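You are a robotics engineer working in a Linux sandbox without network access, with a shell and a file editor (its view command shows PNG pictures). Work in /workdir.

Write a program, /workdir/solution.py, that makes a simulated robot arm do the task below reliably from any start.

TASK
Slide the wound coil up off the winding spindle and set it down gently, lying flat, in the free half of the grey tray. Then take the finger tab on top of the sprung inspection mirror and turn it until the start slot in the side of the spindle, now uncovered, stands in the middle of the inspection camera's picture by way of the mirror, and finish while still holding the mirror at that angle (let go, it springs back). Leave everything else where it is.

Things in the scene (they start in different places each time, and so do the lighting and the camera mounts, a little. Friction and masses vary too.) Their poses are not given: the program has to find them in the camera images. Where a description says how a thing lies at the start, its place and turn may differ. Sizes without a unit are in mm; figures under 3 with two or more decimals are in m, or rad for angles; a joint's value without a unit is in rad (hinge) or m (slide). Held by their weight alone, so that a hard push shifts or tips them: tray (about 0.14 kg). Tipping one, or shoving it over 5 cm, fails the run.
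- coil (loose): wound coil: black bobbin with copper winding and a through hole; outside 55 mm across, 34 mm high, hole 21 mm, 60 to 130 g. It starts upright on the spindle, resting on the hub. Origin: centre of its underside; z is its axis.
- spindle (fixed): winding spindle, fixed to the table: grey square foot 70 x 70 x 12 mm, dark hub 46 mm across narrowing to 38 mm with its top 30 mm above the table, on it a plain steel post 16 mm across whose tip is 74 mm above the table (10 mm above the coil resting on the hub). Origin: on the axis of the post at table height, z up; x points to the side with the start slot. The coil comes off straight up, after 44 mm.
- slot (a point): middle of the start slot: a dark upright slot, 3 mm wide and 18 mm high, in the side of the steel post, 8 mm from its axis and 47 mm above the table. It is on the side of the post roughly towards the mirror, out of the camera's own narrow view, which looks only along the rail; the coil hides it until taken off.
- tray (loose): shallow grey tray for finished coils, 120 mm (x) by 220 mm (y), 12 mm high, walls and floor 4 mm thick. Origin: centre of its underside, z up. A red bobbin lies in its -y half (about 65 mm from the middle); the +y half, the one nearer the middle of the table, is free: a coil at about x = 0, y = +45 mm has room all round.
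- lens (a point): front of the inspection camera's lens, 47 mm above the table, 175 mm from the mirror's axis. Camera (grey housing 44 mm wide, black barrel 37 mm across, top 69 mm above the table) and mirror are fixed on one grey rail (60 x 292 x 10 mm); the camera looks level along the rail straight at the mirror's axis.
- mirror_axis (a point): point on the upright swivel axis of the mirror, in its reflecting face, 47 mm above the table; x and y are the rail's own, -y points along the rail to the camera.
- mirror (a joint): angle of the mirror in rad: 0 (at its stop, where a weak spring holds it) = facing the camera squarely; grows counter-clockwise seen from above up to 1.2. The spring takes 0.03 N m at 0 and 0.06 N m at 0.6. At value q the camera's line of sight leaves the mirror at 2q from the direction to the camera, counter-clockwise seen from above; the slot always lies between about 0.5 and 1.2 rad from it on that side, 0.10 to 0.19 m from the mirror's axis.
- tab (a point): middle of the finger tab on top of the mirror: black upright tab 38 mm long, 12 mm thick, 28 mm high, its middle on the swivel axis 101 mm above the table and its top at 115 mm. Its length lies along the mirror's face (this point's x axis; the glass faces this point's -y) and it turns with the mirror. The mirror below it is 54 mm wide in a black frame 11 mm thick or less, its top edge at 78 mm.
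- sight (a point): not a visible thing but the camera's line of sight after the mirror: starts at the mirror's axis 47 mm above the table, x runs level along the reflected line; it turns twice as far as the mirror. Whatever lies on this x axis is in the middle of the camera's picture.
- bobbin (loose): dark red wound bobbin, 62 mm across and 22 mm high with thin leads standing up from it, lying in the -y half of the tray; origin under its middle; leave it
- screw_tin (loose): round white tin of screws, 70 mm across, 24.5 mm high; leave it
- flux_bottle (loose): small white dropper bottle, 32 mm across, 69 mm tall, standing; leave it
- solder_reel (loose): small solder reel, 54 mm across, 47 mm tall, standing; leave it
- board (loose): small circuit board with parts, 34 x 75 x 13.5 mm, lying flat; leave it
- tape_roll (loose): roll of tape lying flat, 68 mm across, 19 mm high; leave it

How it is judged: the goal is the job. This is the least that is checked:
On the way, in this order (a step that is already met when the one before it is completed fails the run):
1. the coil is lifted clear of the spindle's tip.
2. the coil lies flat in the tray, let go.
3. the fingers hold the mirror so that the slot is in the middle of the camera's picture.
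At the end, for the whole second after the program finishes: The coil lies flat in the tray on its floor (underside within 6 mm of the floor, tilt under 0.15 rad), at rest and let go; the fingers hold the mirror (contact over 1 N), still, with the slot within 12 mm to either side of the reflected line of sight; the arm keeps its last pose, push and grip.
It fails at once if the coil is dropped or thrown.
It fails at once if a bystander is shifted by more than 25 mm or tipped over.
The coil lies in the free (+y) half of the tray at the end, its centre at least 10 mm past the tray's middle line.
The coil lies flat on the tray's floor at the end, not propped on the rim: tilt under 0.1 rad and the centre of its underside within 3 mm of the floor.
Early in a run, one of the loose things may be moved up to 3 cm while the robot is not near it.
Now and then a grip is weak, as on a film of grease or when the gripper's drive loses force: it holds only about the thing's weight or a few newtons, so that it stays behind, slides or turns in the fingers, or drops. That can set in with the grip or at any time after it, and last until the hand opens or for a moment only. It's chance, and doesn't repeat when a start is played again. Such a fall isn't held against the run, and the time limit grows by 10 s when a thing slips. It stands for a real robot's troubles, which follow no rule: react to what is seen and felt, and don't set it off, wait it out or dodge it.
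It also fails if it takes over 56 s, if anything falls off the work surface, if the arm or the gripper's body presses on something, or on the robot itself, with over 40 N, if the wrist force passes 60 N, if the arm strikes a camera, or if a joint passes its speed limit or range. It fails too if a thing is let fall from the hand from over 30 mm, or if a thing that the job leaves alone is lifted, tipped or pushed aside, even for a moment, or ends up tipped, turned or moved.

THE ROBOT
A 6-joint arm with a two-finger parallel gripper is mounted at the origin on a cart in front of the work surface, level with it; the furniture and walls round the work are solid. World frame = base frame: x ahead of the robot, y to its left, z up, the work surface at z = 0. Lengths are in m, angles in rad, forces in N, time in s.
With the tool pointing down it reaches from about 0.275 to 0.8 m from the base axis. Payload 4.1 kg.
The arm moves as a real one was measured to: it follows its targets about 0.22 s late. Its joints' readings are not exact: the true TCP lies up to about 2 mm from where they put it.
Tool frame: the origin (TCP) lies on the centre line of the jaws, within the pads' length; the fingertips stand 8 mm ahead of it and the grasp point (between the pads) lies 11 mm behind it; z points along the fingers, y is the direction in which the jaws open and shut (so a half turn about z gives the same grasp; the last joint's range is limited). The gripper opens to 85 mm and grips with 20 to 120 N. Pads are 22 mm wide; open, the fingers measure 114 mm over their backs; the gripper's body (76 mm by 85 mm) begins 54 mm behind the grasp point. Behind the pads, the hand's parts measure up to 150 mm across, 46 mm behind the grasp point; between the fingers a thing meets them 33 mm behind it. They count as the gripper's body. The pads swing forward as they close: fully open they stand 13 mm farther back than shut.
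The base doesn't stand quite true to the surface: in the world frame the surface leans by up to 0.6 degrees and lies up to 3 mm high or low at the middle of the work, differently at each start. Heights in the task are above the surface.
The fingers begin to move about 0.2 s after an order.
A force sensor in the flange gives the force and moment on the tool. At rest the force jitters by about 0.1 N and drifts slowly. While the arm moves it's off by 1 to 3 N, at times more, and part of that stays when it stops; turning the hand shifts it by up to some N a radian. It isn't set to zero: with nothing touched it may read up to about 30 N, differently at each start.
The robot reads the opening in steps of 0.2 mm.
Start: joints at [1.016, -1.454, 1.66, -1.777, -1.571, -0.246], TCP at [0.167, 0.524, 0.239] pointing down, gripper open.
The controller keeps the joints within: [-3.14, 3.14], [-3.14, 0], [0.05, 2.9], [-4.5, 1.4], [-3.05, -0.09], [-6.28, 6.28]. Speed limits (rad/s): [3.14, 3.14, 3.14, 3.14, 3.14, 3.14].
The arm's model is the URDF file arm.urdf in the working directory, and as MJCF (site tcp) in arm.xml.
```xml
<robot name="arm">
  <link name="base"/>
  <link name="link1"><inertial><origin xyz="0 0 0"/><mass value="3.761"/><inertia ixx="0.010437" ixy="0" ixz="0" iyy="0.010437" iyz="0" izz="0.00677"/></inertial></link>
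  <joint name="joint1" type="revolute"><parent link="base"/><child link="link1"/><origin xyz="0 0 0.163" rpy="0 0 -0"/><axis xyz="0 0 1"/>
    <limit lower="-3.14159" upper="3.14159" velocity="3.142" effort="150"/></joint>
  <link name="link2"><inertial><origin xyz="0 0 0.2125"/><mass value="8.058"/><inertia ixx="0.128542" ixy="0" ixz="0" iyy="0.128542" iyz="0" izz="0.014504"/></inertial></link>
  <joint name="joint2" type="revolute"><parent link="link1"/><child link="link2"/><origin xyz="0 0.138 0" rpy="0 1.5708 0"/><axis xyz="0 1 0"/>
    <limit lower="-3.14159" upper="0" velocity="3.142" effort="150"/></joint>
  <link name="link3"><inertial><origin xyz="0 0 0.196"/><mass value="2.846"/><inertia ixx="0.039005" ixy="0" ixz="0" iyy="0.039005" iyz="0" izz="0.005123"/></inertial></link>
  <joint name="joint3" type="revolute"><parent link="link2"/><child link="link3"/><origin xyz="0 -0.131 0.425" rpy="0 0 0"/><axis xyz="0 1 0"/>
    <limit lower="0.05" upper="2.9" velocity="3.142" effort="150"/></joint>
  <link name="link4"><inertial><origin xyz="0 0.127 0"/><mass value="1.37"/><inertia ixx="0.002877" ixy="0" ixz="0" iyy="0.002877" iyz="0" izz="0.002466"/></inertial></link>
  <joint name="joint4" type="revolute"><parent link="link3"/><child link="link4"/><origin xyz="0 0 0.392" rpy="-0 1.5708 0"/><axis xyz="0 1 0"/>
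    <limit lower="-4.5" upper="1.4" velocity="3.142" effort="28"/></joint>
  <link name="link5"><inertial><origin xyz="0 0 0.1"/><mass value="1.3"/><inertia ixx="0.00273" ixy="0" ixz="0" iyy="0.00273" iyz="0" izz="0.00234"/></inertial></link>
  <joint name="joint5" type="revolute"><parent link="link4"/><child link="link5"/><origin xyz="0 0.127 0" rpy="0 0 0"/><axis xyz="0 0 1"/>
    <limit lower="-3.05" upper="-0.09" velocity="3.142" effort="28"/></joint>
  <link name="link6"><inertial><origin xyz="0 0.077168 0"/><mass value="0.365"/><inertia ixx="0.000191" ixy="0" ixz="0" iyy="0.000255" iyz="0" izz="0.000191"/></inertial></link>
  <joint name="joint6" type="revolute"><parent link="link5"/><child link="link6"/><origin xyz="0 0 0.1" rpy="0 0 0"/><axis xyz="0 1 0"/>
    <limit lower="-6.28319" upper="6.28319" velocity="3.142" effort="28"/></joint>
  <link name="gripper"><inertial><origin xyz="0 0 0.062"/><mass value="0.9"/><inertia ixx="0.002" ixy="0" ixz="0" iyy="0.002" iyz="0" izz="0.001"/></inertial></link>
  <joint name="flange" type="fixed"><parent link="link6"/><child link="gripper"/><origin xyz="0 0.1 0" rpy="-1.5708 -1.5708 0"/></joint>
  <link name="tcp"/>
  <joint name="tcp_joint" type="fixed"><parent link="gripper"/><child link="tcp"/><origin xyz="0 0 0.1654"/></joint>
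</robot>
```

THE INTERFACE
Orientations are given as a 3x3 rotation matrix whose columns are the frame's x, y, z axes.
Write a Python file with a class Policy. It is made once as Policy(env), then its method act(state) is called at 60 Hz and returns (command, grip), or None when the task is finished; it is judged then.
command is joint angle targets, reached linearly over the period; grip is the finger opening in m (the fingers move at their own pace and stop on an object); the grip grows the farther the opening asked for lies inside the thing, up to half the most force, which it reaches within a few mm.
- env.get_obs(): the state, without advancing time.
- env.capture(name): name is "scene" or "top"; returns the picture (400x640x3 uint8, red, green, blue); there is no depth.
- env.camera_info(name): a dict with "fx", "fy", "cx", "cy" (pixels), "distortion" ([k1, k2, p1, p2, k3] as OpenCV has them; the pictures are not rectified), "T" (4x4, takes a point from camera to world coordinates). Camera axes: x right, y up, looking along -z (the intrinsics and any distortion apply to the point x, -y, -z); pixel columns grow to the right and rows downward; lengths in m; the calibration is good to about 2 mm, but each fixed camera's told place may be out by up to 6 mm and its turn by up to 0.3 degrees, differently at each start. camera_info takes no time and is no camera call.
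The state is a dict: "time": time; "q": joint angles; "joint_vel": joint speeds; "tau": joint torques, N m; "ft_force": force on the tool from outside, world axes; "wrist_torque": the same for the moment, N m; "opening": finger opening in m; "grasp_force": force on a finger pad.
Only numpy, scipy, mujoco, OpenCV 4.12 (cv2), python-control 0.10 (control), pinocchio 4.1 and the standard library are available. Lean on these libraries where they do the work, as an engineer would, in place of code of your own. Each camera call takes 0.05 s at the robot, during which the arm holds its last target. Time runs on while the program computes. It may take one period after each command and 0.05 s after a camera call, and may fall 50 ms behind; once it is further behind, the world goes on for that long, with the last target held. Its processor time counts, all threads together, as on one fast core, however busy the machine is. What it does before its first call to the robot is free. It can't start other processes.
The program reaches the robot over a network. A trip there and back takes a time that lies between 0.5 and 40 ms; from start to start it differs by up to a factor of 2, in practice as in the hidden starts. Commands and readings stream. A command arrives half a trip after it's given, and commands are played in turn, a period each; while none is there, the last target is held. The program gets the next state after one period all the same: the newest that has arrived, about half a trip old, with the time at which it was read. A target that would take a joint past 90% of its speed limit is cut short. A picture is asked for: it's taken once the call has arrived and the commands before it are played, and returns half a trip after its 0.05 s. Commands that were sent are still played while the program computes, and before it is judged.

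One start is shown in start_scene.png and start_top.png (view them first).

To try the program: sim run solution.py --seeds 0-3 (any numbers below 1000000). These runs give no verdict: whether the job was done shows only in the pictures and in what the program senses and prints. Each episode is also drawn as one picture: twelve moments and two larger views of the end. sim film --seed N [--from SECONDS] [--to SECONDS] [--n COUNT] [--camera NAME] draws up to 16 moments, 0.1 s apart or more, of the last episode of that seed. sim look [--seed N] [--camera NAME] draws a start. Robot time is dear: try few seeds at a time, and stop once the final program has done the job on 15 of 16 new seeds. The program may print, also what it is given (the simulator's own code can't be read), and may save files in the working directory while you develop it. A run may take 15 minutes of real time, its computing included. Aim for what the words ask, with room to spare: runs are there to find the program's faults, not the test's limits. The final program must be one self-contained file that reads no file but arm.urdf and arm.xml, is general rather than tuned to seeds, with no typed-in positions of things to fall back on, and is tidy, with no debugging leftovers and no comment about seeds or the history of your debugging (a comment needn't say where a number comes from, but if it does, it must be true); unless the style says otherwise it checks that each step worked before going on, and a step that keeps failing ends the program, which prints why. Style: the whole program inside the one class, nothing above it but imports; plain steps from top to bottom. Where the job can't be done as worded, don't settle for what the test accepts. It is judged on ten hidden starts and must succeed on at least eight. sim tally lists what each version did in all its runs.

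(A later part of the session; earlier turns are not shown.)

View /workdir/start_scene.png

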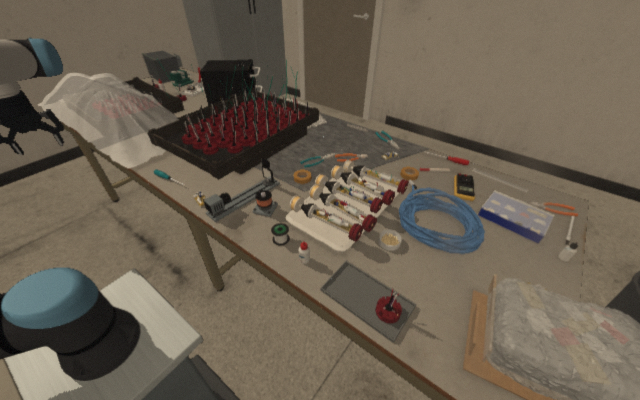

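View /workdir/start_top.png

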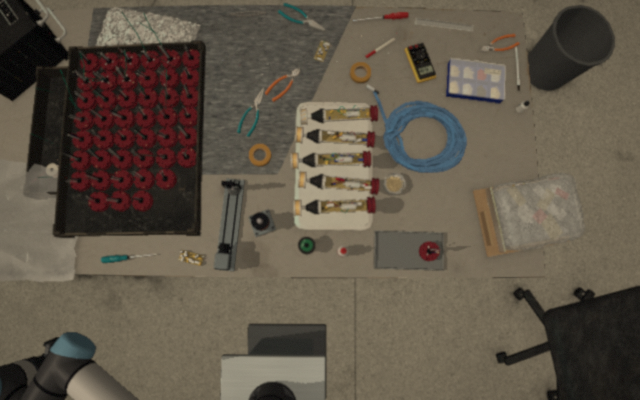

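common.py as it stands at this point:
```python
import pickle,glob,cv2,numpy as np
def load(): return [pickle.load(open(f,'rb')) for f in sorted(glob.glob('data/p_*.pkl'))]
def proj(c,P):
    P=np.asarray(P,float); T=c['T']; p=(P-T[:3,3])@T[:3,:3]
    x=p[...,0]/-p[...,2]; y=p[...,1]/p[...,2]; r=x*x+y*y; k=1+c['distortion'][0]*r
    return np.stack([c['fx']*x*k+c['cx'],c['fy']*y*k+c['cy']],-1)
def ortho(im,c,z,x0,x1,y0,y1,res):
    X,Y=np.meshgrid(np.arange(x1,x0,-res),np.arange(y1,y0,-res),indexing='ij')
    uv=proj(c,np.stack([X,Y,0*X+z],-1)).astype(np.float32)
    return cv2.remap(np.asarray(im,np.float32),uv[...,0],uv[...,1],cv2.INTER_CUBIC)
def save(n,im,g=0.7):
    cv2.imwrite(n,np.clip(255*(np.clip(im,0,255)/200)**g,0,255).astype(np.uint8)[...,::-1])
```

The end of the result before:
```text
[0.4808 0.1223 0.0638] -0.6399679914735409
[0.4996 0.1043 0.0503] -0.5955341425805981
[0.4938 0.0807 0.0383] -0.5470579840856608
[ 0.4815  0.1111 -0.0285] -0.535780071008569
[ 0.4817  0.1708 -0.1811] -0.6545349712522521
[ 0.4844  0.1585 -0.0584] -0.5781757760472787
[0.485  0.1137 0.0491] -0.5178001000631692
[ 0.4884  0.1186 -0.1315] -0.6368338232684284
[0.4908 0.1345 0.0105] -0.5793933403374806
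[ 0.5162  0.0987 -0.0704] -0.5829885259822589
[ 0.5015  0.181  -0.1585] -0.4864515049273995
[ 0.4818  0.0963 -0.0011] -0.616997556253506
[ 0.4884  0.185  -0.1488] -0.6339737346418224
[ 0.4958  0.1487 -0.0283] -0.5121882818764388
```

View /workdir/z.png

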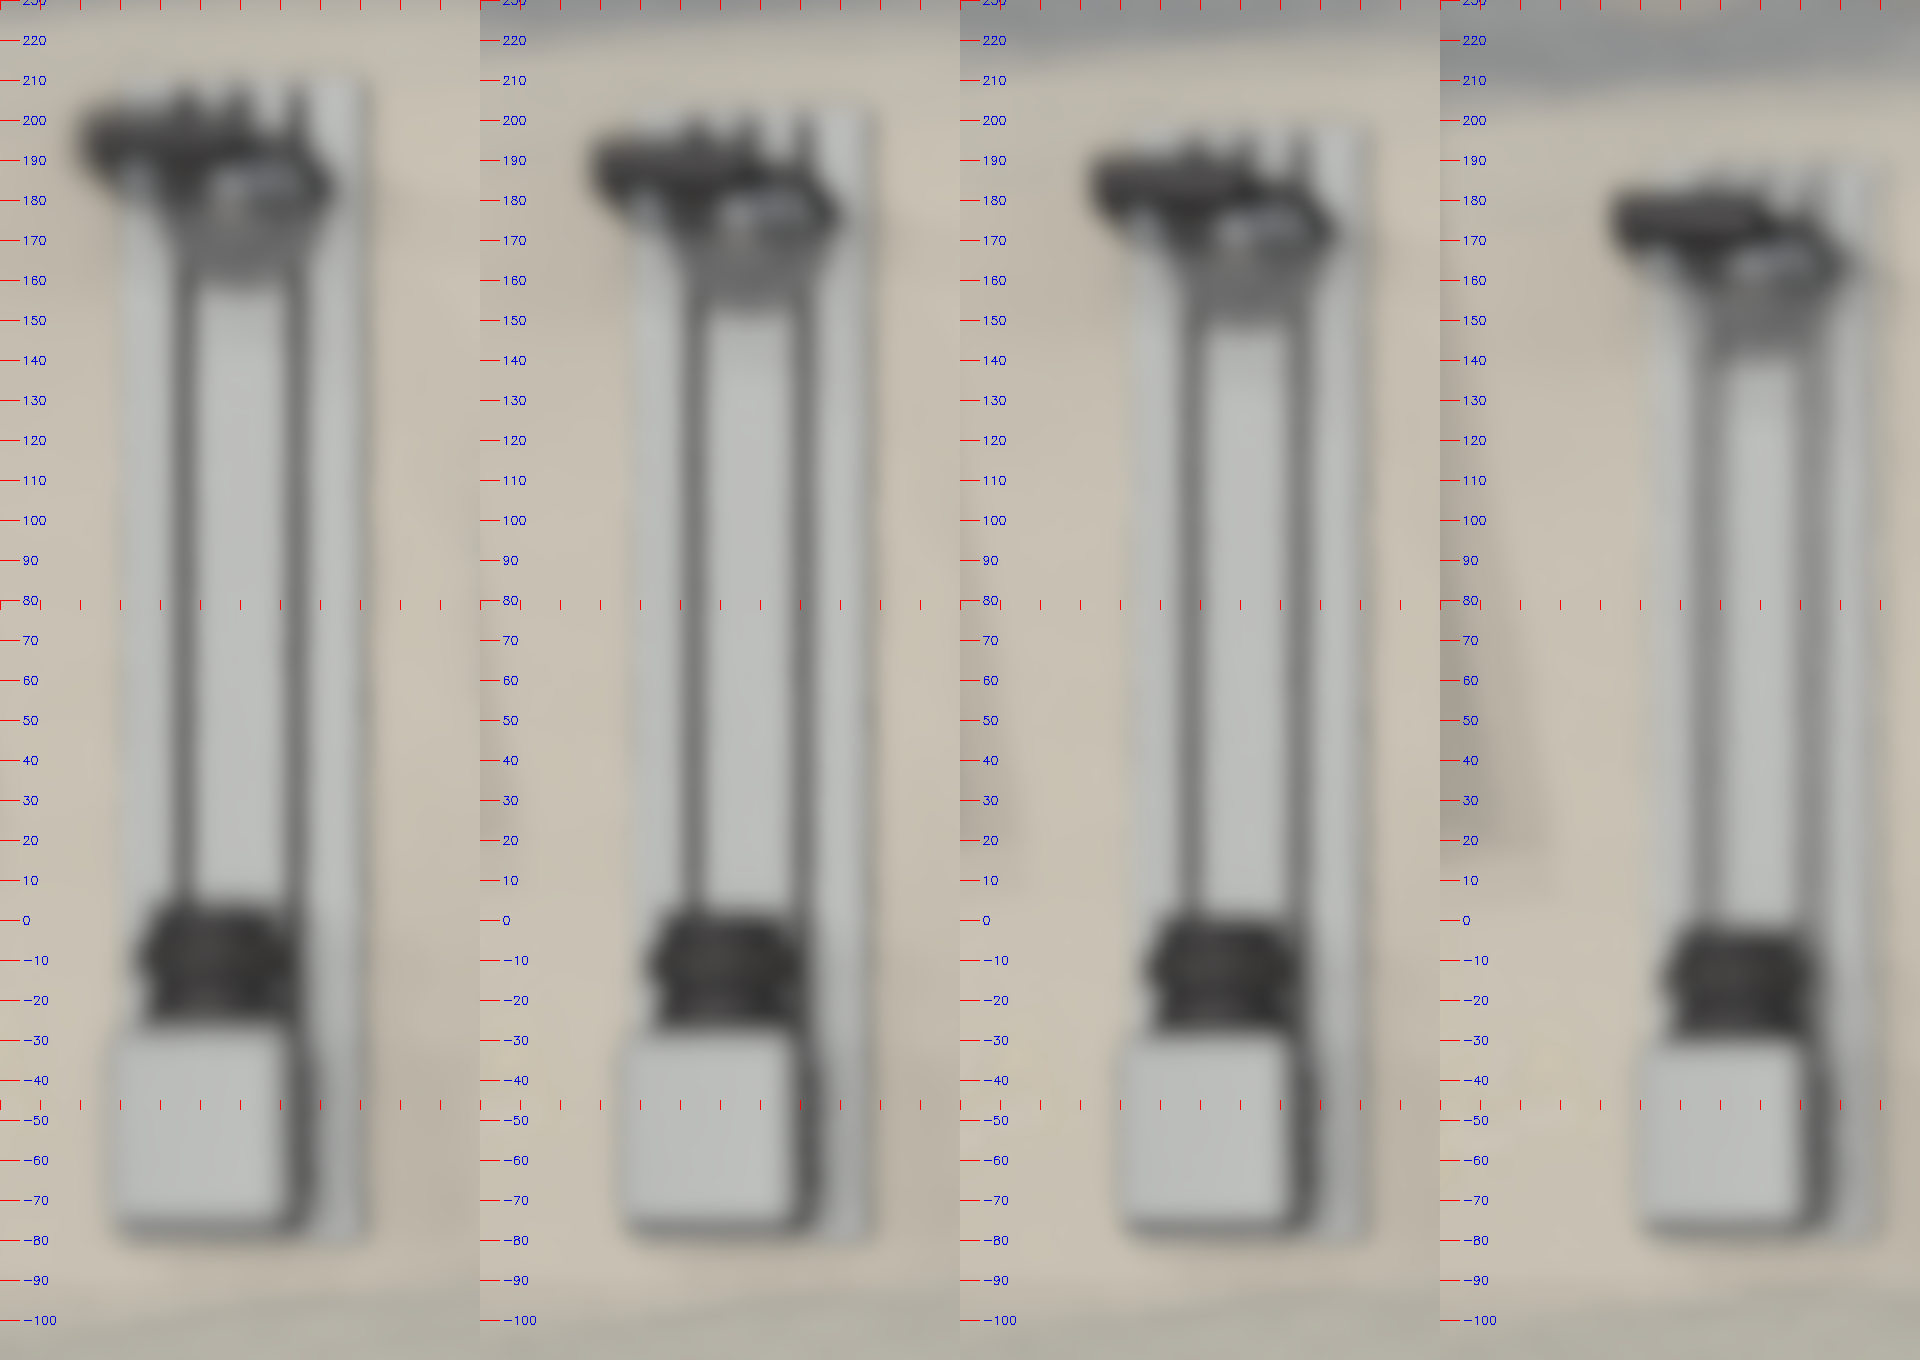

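```bash
cd /workdir; cat > m2.py <<'E'
from common import *
from scipy.ndimage import map_coordinates as mc
D=load();R=np.load('rail0.npy')
rows=[]
for d,r in zip(D,R):
    t=np.mean(d['top'],0);s=np.mean(d['scene'],0)
    o=ortho(t.mean(2),d['top_info'],.064,.48,.66,-.02,.08,.001)
    k=np.hypot(*np.mgrid[-30:31,-30:31]);K=((k>11)&(k<25)).astype(np.float32)
    f=cv2.filter2D(o,-1,K/K.sum(),borderType=cv2.BORDER_REPLICATE);i,j=np.unravel_index(f.argmin(),f.shape);x,y=.66-i*.001,.08-j*.001
    a=ortho(t,d['top_info'],.012,x-.06,x+.06,y-.06,y+.06,.0004)[:300,:300]
    u,v=proj(d['scene_info'],[x,y,.04]).astype(int)
    b=cv2.resize(s[v-18:v+18,u-18:u+18],(300,300),interpolation=cv2.INTER_CUBIC)
    cr=s[v-18:v+18,u-18:u+18].reshape(-1,3); q=cr[np.argsort((cr[:,0]-cr[:,2])/cr.sum(1))[-30:]].mean(0)
    print(round(x,3),round(y,3),q.round(),t[tuple(proj(d['top_info'],[x+.018,y,.064]).astype(int)[::-1])],s[v+30,u],t[tuple(proj(d['top_info'],[x-.1,y,0]).astype(int)[::-1])])
    rows.append(np.hstack([a,b]))
rows.append(rows[0]*0)
save('z.png',np.vstack([np.hstack(rows[i:i+3]) for i in range(0,15,3)]))
o=[np.hstack([ortho(np.mean(d[n],0),d[n+'_info'],0.008,0.37,0.65,-0.66,-0.28,0.0008) for n in('top','scene')]) for d in D[:8]]
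save('z2.png',np.vstack([np.hstack(o[i:i+2]) for i in range(0,8,2)]))
E
python3 m2.py
```

View /workdir/z.png

View /workdir/z2.png

```text
0.557 0.024 [114.  61.  39.] [26.75 25.75 25.75] [164.25 152.   130.  ] [132.   122.5  104.75]
0.6 0.013 [99. 62. 47.] [38.25 36.25 36.5 ] [161.   154.75 142.  ] [137.5 131.  118. ]
0.48 0.08 [125. 110.  76.] [120.5  125.25 119.5 ] [154.   144.25 128.75] [136.25 128.75 114.25]
0.55 0.013 [72. 41. 28.] [60.25 58.75 59.75] [34.  34.5 30.5] [131. 125. 115.]
0.527 0.046 [103.  63.  46.] [40.25 40.   40.  ] [53.75 51.75 46.75] [142.   133.75 119.  ]
0.533 0.044 [99. 54. 35.] [48.5  45.75 45.  ] [203.75 191.25 169.75] [144.75 132.75 115.25]
0.545 0.023 [118.  70.  50.] [53.75 51.75 52.  ] [186.5  175.25 163.25] [124.75 119.   110.  ]
0.579 0.001 [76. 49. 37.] [40.   39.75 39.5 ] [188.25 179.5  162.25] [129.5  124.25 112.25]
0.601 0.017 [89. 51. 34.] [49.25 47.75 48.  ] [188.25 177.75 163.  ] [145.75 139.25 124.5 ]
0.581 -0.004 [103.  61.  45.] [50.75 48.   46.25] [191.75 176.   151.25] [167.75 153.5  131.25]
0.529 0.064 [140.  83.  59.] [50.5 48.  45.5] [169.25 156.75 137.5 ] [134.25 124.75 110.75]
0.519 -0.008 [96. 52. 35.] [25.25 24.75 26.5 ] [126.25 117.25 105.5 ] [129.   122.25 112.25]
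0.528 0.074 [76. 45. 33.] [48.25 47.5  48.  ] [155.25 150.   136.75] [130.5 125.5 114.5]
0.587 0.025 [88. 47. 32.] [55.75 55.25 54.5 ] [151.5  144.   132.25] [128.5  124.25 112.25]
```

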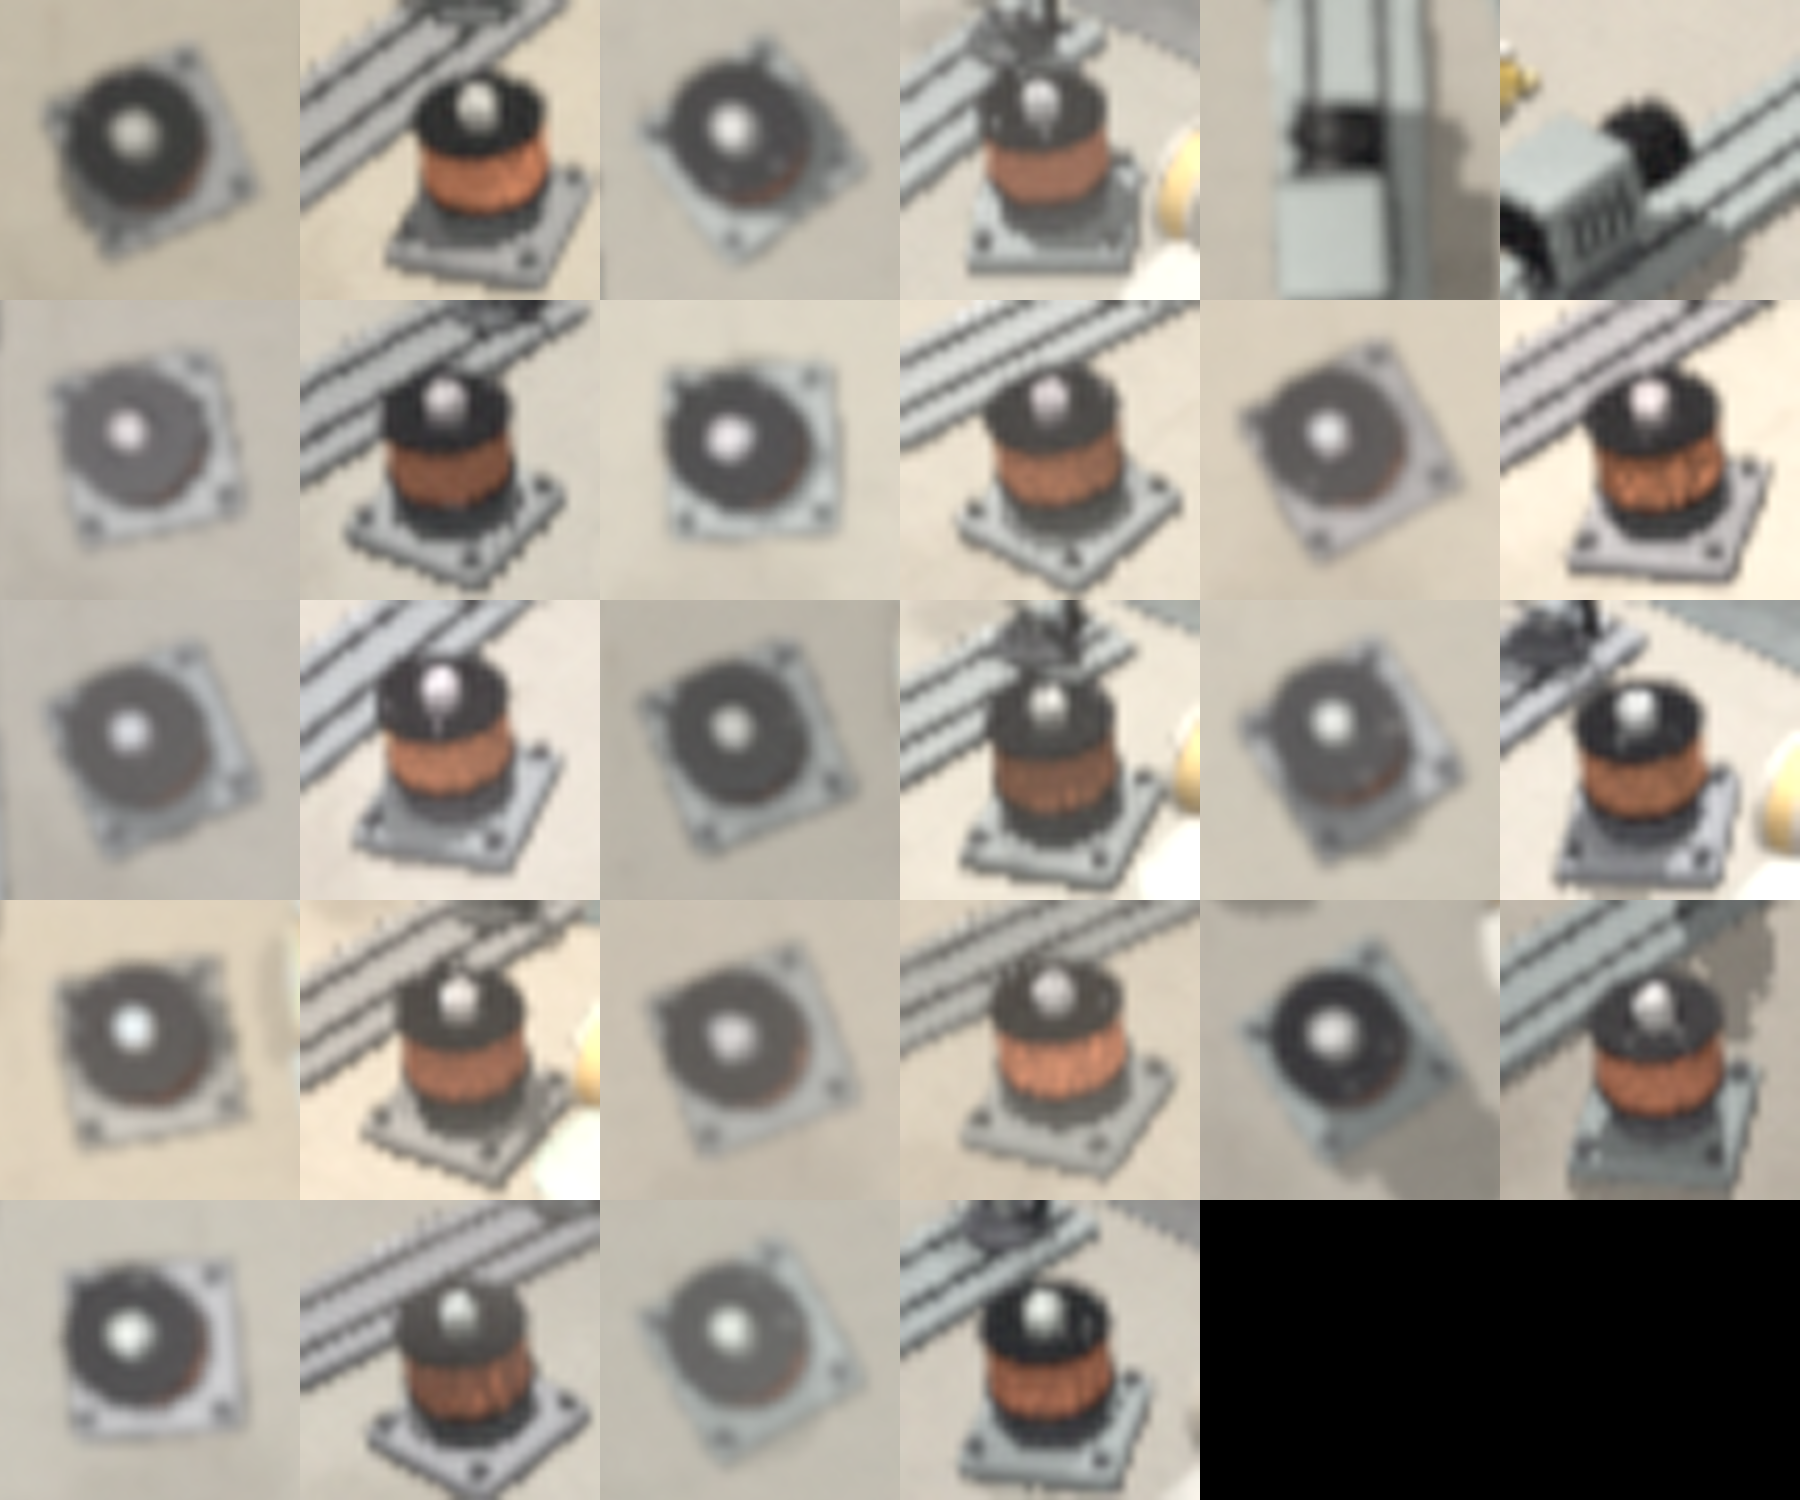

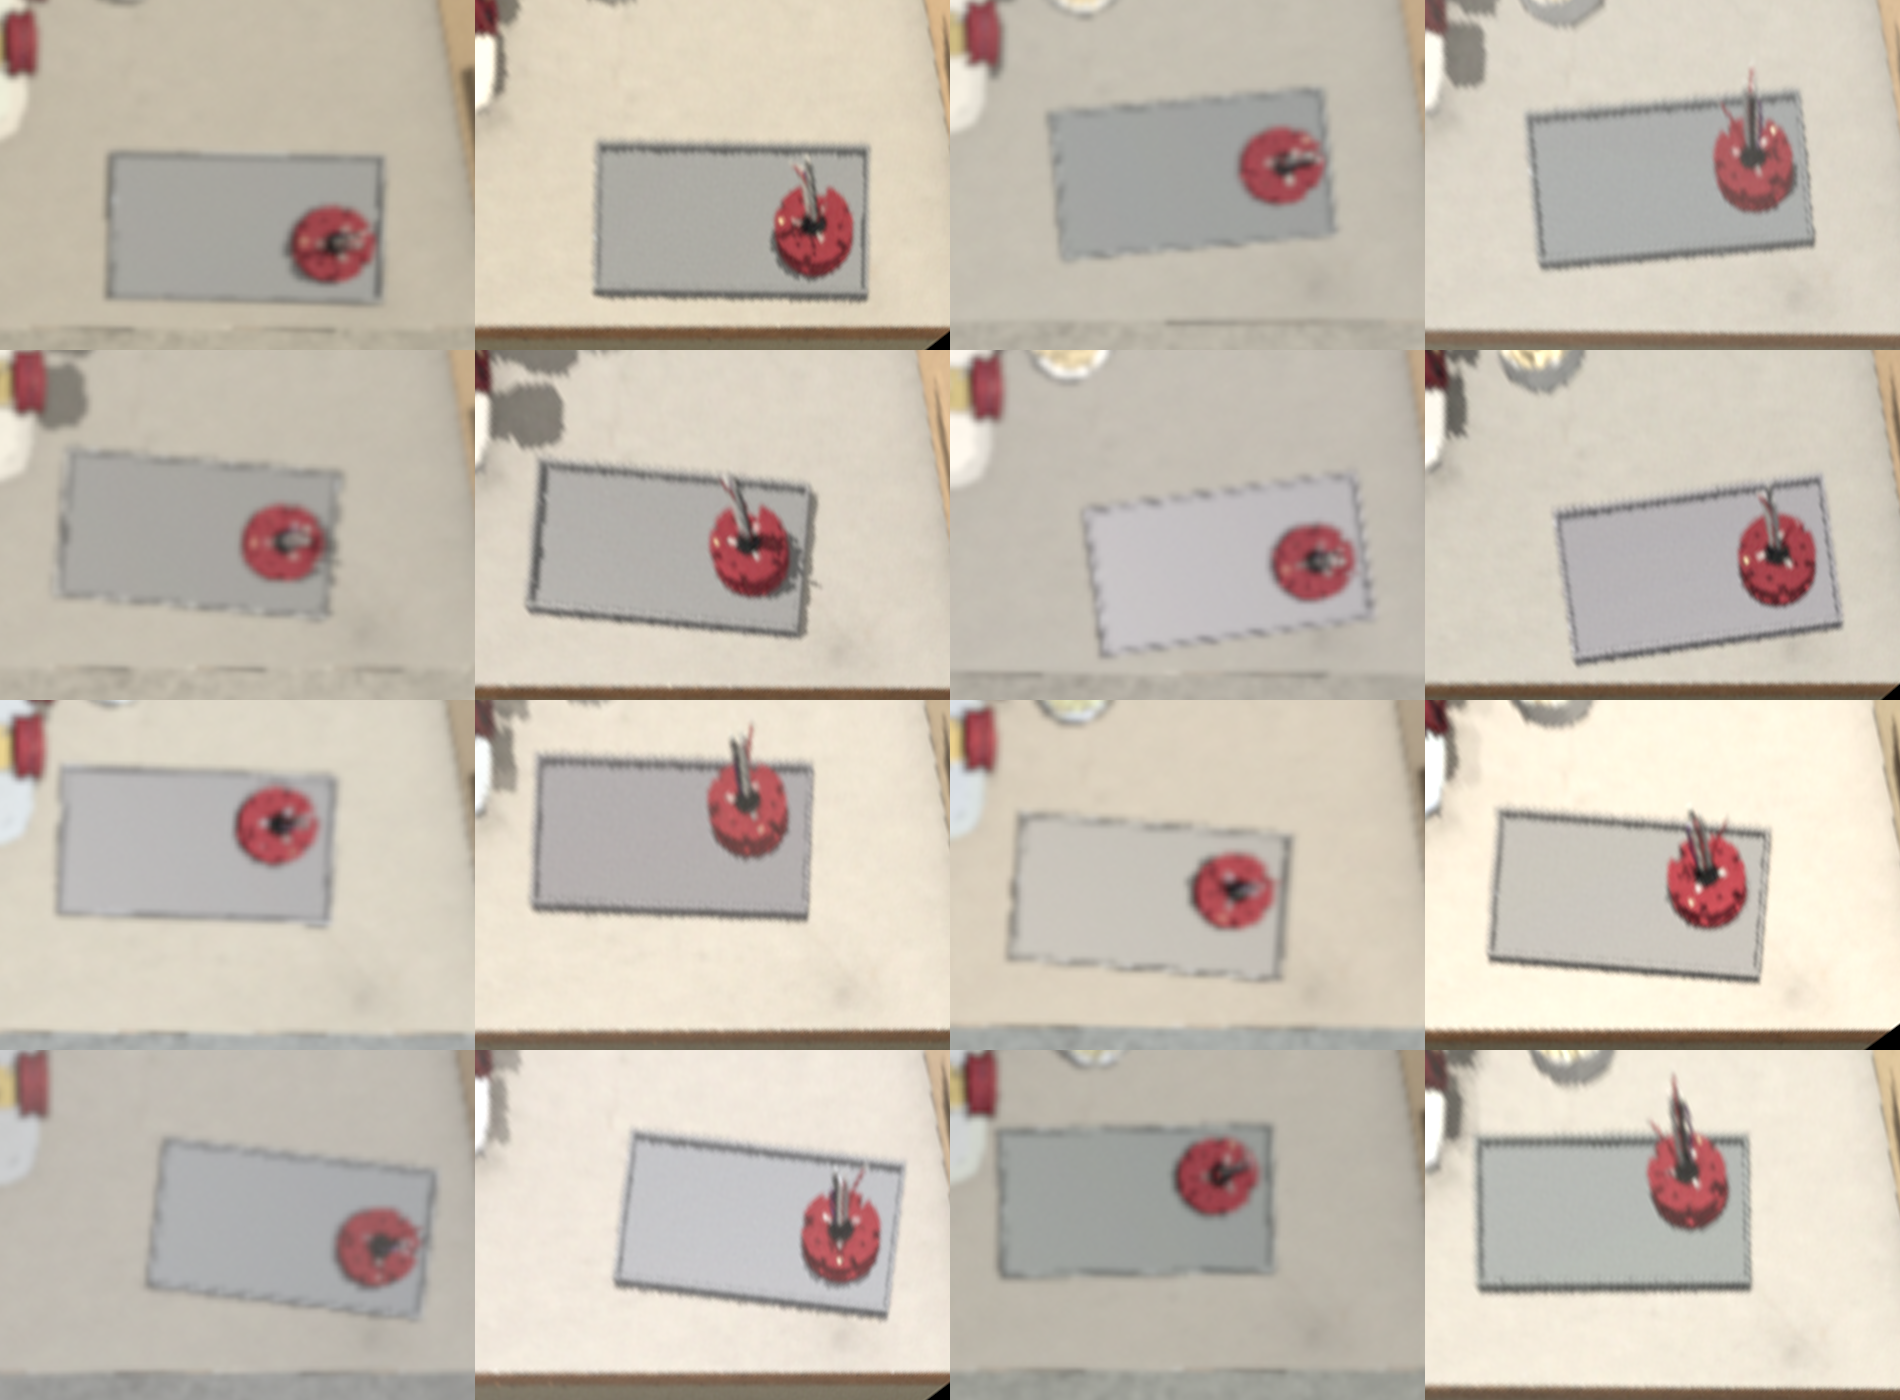

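```bash
cd /workdir; cat > vis.py <<'E'
import cv2
import mujoco
import numpy as np
from scipy.spatial.transform import Rotation


class Policy:
    # ------------------------------------------------------------------ vision
    # A pose is (x, y, yaw). A template is a list of (camera, feature, points, weight): its
    # score is the weighted sum of the feature's means over the points, as that camera sees them.

    def look(self, shots=1):
        """Take pictures and turn them into feature maps."""
        self.view = {}
        for cam in ("top", "scene"):
            rgb = np.mean([self.env.capture(cam) for _ in range(shots)], axis=0, dtype=np.float32)
            grey = rgb.mean(axis=2)
            level = float(np.median(grey[::4, ::4]))
            rgb *= level / np.median(rgb[::4, ::4], axis=(0, 1))
            grey /= level
            r, g, b = cv2.split(rgb)
            warmth, hue = (r - b) / (r + 10), (g - b) / np.maximum(r - b, 1)
            lines = cv2.morphologyEx(grey, cv2.MORPH_BLACKHAT, np.ones((5, 5), np.uint8))
            self.view[cam] = {
                "grey": grey,
                "dark": np.clip((0.8 - grey) / 0.25, 0, 1),
                "lines": cv2.GaussianBlur(np.minimum(lines, 0.2) / 0.2, (0, 0), 0.7),
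                "copper": np.clip((warmth - 0.15) / 0.15, 0, 1) * np.clip(2 - abs(hue - 0.28) / 0.12, 0, 1),
                "red": np.clip((warmth - 0.2) / 0.2, 0, 1) * (hue < 0.15),
            }

    def project(self, cam, x, y, z):
        info = self.cameras[cam]
        T = info["T"].astype(np.float32)
        x, y, z = x - T[0, 3], y - T[1, 3], z - T[2, 3]
        right, up, back = (T[0, i] * x + T[1, i] * y + T[2, i] * z for i in range(3))
        u, v = -right / back, up / back
        r2 = np.minimum(u * u + v * v, 2)
        k1, k2, _, _, k3 = map(float, info["distortion"])
        scale = 1 + r2 * (k1 + r2 * (k2 + r2 * k3))
        return float(info["fx"]) * u * scale + float(info["cx"]), float(info["fy"]) * v * scale + float(info["cy"])

    def score(self, template, poses):
        poses = np.atleast_2d(poses).astype(np.float32)
        if len(poses) > 2000:
            return np.concatenate([self.score(template, poses[i:i + 2000]) for i in range(0, len(poses), 2000)])
        x, y, c, s = poses[:, :1], poses[:, 1:2], np.cos(poses[:, 2:]), np.sin(poses[:, 2:])
        total = 0
        for cam, feature, points, weight in template:
            px, py, pz = np.asarray(points, np.float32).T
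            u, v = self.project(cam, x + c * px - s * py, y + s * px + c * py, pz)
            total = total + weight * cv2.remap(self.view[cam][feature], u, v, cv2.INTER_LINEAR).mean(axis=1)
        return total

    def fit(self, template, guess, span, step, rounds=3):
        """Grid search round a guess, then finer grids round the best pose. Returns (pose, score)."""
        pose, span, step = np.array(guess, float), np.array(span, float), np.array(step, float)
        for _ in range(rounds + 1):
            poses = pose + self.grid(*[np.arange(-n, n + 1) * d for n, d in zip(np.round(span / step), step)])
            scores = self.score(template, poses)
            pose = poses[scores.argmax()]
            span, step = step * (span > 0), step / 3
        return pose, float(scores.max())

    def peaks(self, template, count, step=0.005):
        """The best few places, within the arm's reach, for a template that has no yaw."""
        poses = self.grid(np.arange(0, 0.8, step), np.arange(-0.8, 0.8, step), [0])
        reach = np.hypot(poses[:, 0], poses[:, 1])
        poses = poses[(reach > 0.275) & (reach < 0.8)]
        scores, found = self.score(template, poses), []
        for _ in range(count):
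            found.append(poses[scores.argmax()])
            scores[np.hypot(*(poses - found[-1])[:, :2].T) < 0.03] = -np.inf
        return found

    @staticmethod
    def grid(*axes):
        return np.stack(np.meshgrid(*axes, indexing="ij"), axis=-1).reshape(-1, len(axes))

    @staticmethod
    def ring(radius, z, count=12, middle=0.0, half=np.pi):
        angles = middle + half * (2 * (np.arange(count) + 0.5) / count - 1)
        return np.column_stack([radius * np.cos(angles), radius * np.sin(angles), np.full(count, z)])

    @staticmethod
    def heading(angle):
        return np.array([np.cos(angle), np.sin(angle)])

    @staticmethod
    def wrap(angle, period=2 * np.pi):
        return (angle + period / 2) % period - period / 2

    def bearing(self, start, end):
        return float(np.arctan2(end[1] - start[1], end[0] - start[0]))

    def find_rail(self):
        """The mirror's axis, with the direction from the inspection camera to it."""
        grid = self.grid
        barrel = [("top", "dark", self.ring(0.009, 0.06, 4), 1), ("top", "dark", self.ring(0.033, 0.06, 8), -1)]
        along = np.linspace(0.025, 0.14, 10)
        rough = [("top", "lines", grid(along, [-0.014, 0.014], [0.01]), 1),
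                 ("top", "lines", grid(along, [0], [0.01]), -1),
                 ("top", "dark", grid([-0.014, 0.175], [-0.008, 0.008], [0.07]), 1),
                 ("top", "dark", grid([-0.05, 0.03, 0.1], [0], [0.04]), -1)]
        rough = [(cam, feature, points + [0.014, 0, 0], weight) for cam, feature, points, weight in rough]
        fits = [self.fit(rough, guess, (0.004, 0.004, np.pi), (0.004, 0.004, 0.025), 1) for guess in self.peaks(barrel, 12)]
        pose, quality = max(fits, key=lambda fit: fit[1])
        pose[:2] += 0.189 * self.heading(pose[2])
        along, across = np.linspace(-0.165, -0.03, 40), np.linspace(-0.008, 0.008, 5)
        fine = [("top", "grey", grid(along, [-0.014, 0.014], [0.01]), -3),
                ("top", "grey", grid(along, [-0.02, -0.008, 0.008, 0.02], [0.01]), 3),
                ("top", "grey", grid([-0.172, -0.206], across, [0.066]), 1),
                ("top", "grey", grid([-0.178, -0.2], across, [0.066]), -1)]
        pose, _ = self.fit(fine, pose, (0.008, 0.008, 0.04), (0.002, 0.002, 0.01))
        tab = self.score([("top", "dark", grid([0], [-0.012, 0, 0.012], [0.11]), 1)], pose)[0]
        self.dbg=quality,tab
        return pose

    def find_spindle(self, rail):
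        """The post's place as each camera has it, and the direction in which its slot faces."""
        ring, found = self.ring, {}
        guess = rail[:2] + 0.15 * self.heading(rail[2] + np.pi + 0.85)
        facing = self.bearing(guess, self.cameras["scene"]["T"][:2, 3])
        top = [("top", "dark", ring(0.019, 0.064), 1), ("top", "dark", ring(0.003, 0.072, 4), -1),
               ("top", "dark", ring(0.038, 0.064), -0.5)]
        scene = [("scene", "dark", ring(0.02, 0.064), 1), ("scene", "dark", ring(0.003, 0.069, 4), -0.5),
                 ("scene", "copper", np.vstack([ring(0.026, z, 7, facing, 1.1) for z in (0.039, 0.052)]), 1)]
        self.dbg=[]
        for cam, template, span, z in (("scene", scene, 0.09, 0.069), ("top", top, 0.03, 0.072)):
            pose, quality = self.fit(template, (*guess, 0), (span, span, 0), (0.003, 0.003, 1), 1)
            tip = [(cam, "grey", np.vstack([ring(0.002, z, 4), ring(0.005, z)]), 1), (cam, "grey", ring(0.014, z), -1)]
            guess = found[cam] = self.fit(tip, pose, (0.004, 0.004, 0), (0.001, 0.001, 1))[0][:2]
            self.dbg.append(quality)
        screws = ring(0.037, 0.012, 4)
        foot = [("top", "lines", screws, 1), ("top", "grey", screws, -1), ("top", "grey", ring(0.042, 0.012, 4), -1)]
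        pose, _ = self.fit(foot, (*found["top"], self.bearing(found["top"], rail)), (0, 0, np.pi / 4), (1, 1, 0.03), 1)
        return found, pose[2]

    def tray_template(self, cam):
        long, short = np.linspace(-0.1, 0.1, 16), np.linspace(-0.05, 0.05, 8)
        walls = np.vstack([self.grid([-0.058, 0.058], long, [0.007]), self.grid(short, [-0.108, 0.108], [0.007])])
        return [(cam, "lines", walls, 1), (cam, "lines", self.grid([-0.04, 0, 0.04], [-0.01, 0.04, 0.09], [0.004]), -0.5)]

    def find_tray(self):
        """The tray's pose, found from the red bobbin in it and the dark lines of its walls."""
        bobbin = [("top", "red", self.ring(0.02, 0.026, 6), 1), ("top", "red", self.ring(0.045, 0.02, 6), -1),
                  ("top", "dark", self.ring(0.06, 0.01, 6), -1)]
        template, fits = self.tray_template("scene"), []
        for x, y, _ in self.peaks(bobbin, 2, 0.008):
            dx, dy, yaw = self.grid(np.arange(-0.03, 0.031, 0.006), np.arange(0.047, 0.084, 0.006), np.arange(0, 2 * np.pi, 0.06)).T
            poses = np.column_stack([x + dx * np.cos(yaw) - dy * np.sin(yaw), y + dx * np.sin(yaw) + dy * np.cos(yaw), yaw])
            fits.append(self.fit(template, poses[self.score(template, poses).argmax()], (0.009, 0.009, 0.06), (0.003, 0.003, 0.03), 1))
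        self.dbg=[f[1] for f in fits]
        pose, quality = max(fits, key=lambda fit: fit[1])
        top, q = self.fit(self.tray_template("top"), pose, (0.021, 0.021, 0.03), (0.003, 0.003, 0.015), 1)
        self.dbg.append(q)
        return pose, top
E
cat > tv.py <<'E'
from common import *
import time,vis
np.set_printoptions(precision=4,suppress=True,linewidth=200)
D=load();R=np.load('rail0.npy');tiles=[]
class Env:
    def __init__(s,d): s.d=d;s.i=0
    def capture(s,n): s.i+=1;return s.d[n][s.i%4]
for d,r0 in zip(D,R):
    p=vis.Policy();p.env=Env(d);p.cameras={n:d[n+'_info'] for n in('top','scene')}
    t=[time.process_time()];p.look(2);t.append(time.process_time())
    r=p.find_rail();a=np.array(p.dbg);t.append(time.process_time())
    f,yaw=p.find_spindle(r);b=np.array(p.dbg);t.append(time.process_time())
    ts,tt=p.find_tray();c=np.array(p.dbg);t.append(time.process_time())
    print('rail',r,a,(r[2]-r0[2]).round(3),'sp',f['top'],(f['scene']-f['top'])*1e3//.1*.1,b.round(2),'slot',round(p.wrap(yaw-p.bearing(f['top'],r)),2),round(np.hypot(*(f['top']-r[:2])),3),round(p.wrap(p.bearing(r,f['top'])-r[2]-np.pi),2))
    print('     tray',ts,(ts-tt),c.round(2),np.diff(t).round(2))
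    im=cv2.resize(d['top'][0][160:285,190:470],None,fx=2.4,fy=2.4,interpolation=cv2.INTER_CUBIC).copy()
    def mark(P,col):
        for u,v in (proj(d['top_info'],P)-[190,160]+.5)*2.4-.5: cv2.circle(im,(round(u),round(v)),1,col,-1)
    def pl(q,P):
        P=np.array(P,float);c,s=np.cos(q[2]),np.sin(q[2]);return np.c_[q[0]+c*P[:,0]-s*P[:,1],q[1]+s*P[:,0]+c*P[:,1],P[:,2]]
    mark(pl(r,[[0,0,.115],[0,.019,.115],[0,-.019,.115],[-.175,0,.065]]),(0,255,0))
    mark(pl([*f['top'],yaw],[[0,0,.072],*p.grid([-.035,.035],[-.035,.035],[.012])]),(255,0,0))
    mark(pl(tt,[[0,.045,.004],*p.grid([-.06,.06],[-.11,.11],[.012])]),(0,0,255))
    tiles.append(im)
tiles.append(tiles[0]*0)
save('z.png',np.vstack([np.hstack(tiles[i:i+3]) for i in range(0,15,3)]))
E
python3 tv.py
```

View /workdir/z.png

```text
rail [0.6554 0.1336 0.0663] [1.9117 1.    ] 0.003 sp [0.5583 0.0231] [ 6.5 -5.4] [2.   0.96] slot -0.46 0.147 0.78
     tray [ 0.473 -0.484 -0.01 ] [ 0.005 -0.009  0.01 ] [0.74 0.39 0.53] [0.04 0.08 0.01 0.04]
rail [0.6748 0.1134 0.0541] [1.9236 1.    ] 0.004 sp [0.601  0.0139] [2.6 6.8] [1.96 0.96] slot -0.3 0.124 0.88
     tray [ 0.5059 -0.4764  0.09  ] [-0.004 -0.004 -0.01 ] [0.75 0.41 0.21] [0.03 0.08 0.01 0.04]
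rail [0.6693 0.0869 0.032 ] [1.9246 1.    ] -0.006 sp [ 0.5404 -0.0119] [-7.8  4.3] [1.99 0.9 ] slot -0.27 0.162 0.62
     tray [ 0.4908 -0.4371  6.19  ] [-0.011  0.003  0.01 ] [0.88 0.4  0.3 ] [0.03 0.09 0.01 0.04]
rail [0.4741 0.1116 3.1091] [1.9095 0.6667] 3.138 sp [0.5428 0.2825] [36.7 30.9] [ 0.52 -0.41] slot 0.62 0.184 1.22
     tray [ 0.4734 -0.4971  0.14  ] [-0.005  0.004  0.   ] [0.73 0.4  0.57] [0.03 0.08 0.01 0.04]
rail [ 0.6542  0.1391 -0.1828] [1.9395 1.    ] -0.002 sp [0.5266 0.0469] [4.8 4.5] [1.96 1.  ] slot -0.57 0.157 0.81
     tray [ 0.54   -0.4378  6.24  ] [ 0.005 -0.002 -0.015] [0.73 0.46 0.51] [0.03 0.08 0.01 0.04]
rail [0.4751 0.159  3.0841] [1.9108 0.6356] 3.142 sp [0.6356 0.317 ] [-34.5 -12.5] [ 0.66 -0.49] slot 0.68 0.225 0.84
     tray [ 0.4941 -0.4438  6.2   ] [ 0.002 -0.005  0.005] [0.8  0.47 0.67] [0.03 0.09 0.01 0.04]
rail [0.6598 0.1224 0.0506] [1.91 1.  ] 0.001 sp [0.5467 0.0231] [ 6.3 11.4] [1.98 0.99] slot -0.31 0.151 0.67
     tray [ 0.5104 -0.5069  6.16  ] [0.004 0.006 0.   ] [0.83 0.39 0.64] [0.03 0.08 0.01 0.04]
rail [ 0.6618  0.0958 -0.1281] [1.9179 1.    ] 0.003 sp [0.5804 0.0026] [-0.7  2.5] [1.91 1.  ] slot -0.47 0.124 0.98
     tray [ 0.519 -0.43   0.01 ] [-0.01  -0.002 -0.01 ] [0.77 0.48 0.45] [0.03 0.08 0.01 0.04]
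rail [0.6658 0.1364 0.0106] [1.914 1.   ] 0.0 sp [0.6037 0.0182] [-8.3  3.9] [1.96 0.96] slot -0.51 0.133 1.08
     tray [ 0.5369 -0.4337  0.08  ] [-0.007  0.    -0.005] [0.87 0.5  0.79] [0.03 0.09 0.01 0.04]
rail [ 0.6909  0.0863 -0.072 ] [1.9189 1.    ] -0.002 sp [ 0.5817 -0.0019] [5.7 2.8] [1.93 1.  ] slot -0.49 0.14 0.75
     tray [ 0.5087 -0.4393  6.16  ] [ 0.006 -0.001  0.   ] [0.79 0.38 0.65] [0.03 0.08 0.01 0.04]
rail [ 0.6729  0.1538 -0.1561] [1.9031 1.    ] 0.002 sp [0.5291 0.0623] [ 7.9 10.2] [1.98 1.  ] slot -0.22 0.17 0.72
     tray [ 0.5548 -0.4273  0.12  ] [ 0.003  0.    -0.005] [0.67 0.37 0.54] [0.03 0.08 0.01 0.04]
rail [0.6569 0.0962 0.0004] [1.9071 1.    ] 0.002 sp [ 0.5198 -0.006 ] [-0.5 -2.9] [1.97 0.93] slot -0.06 0.171 0.64
     tray [ 0.4965 -0.4691  6.23  ] [ 0.001 -0.002 -0.005] [0.85 0.36 0.53] [0.03 0.08 0.01 0.04]
rail [0.477  0.187  2.9906] [1.9285 0.6635] 3.139 sp [0.5835 0.2175] [-2.5 -2.1] [0.58 0.16] slot -0.22 0.111 0.43
     tray [ 0.504 -0.49  -0.01 ] [ 0.001 -0.006  0.01 ] [0.76 0.33 0.54] [0.03 0.08 0.01 0.04]
rail [0.4862 0.149  3.1133] [1.9093 0.6337] 3.142 sp [0.6886 0.323 ] [-16.8   0.4] [ 0.52 -0.49] slot -0.33 0.267 0.74
     tray [ 0.488 -0.511  0.02 ] [-0.006 -0.003  0.01 ] [0.77 0.41 0.62] [0.03 0.08 0.01 0.03]
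```

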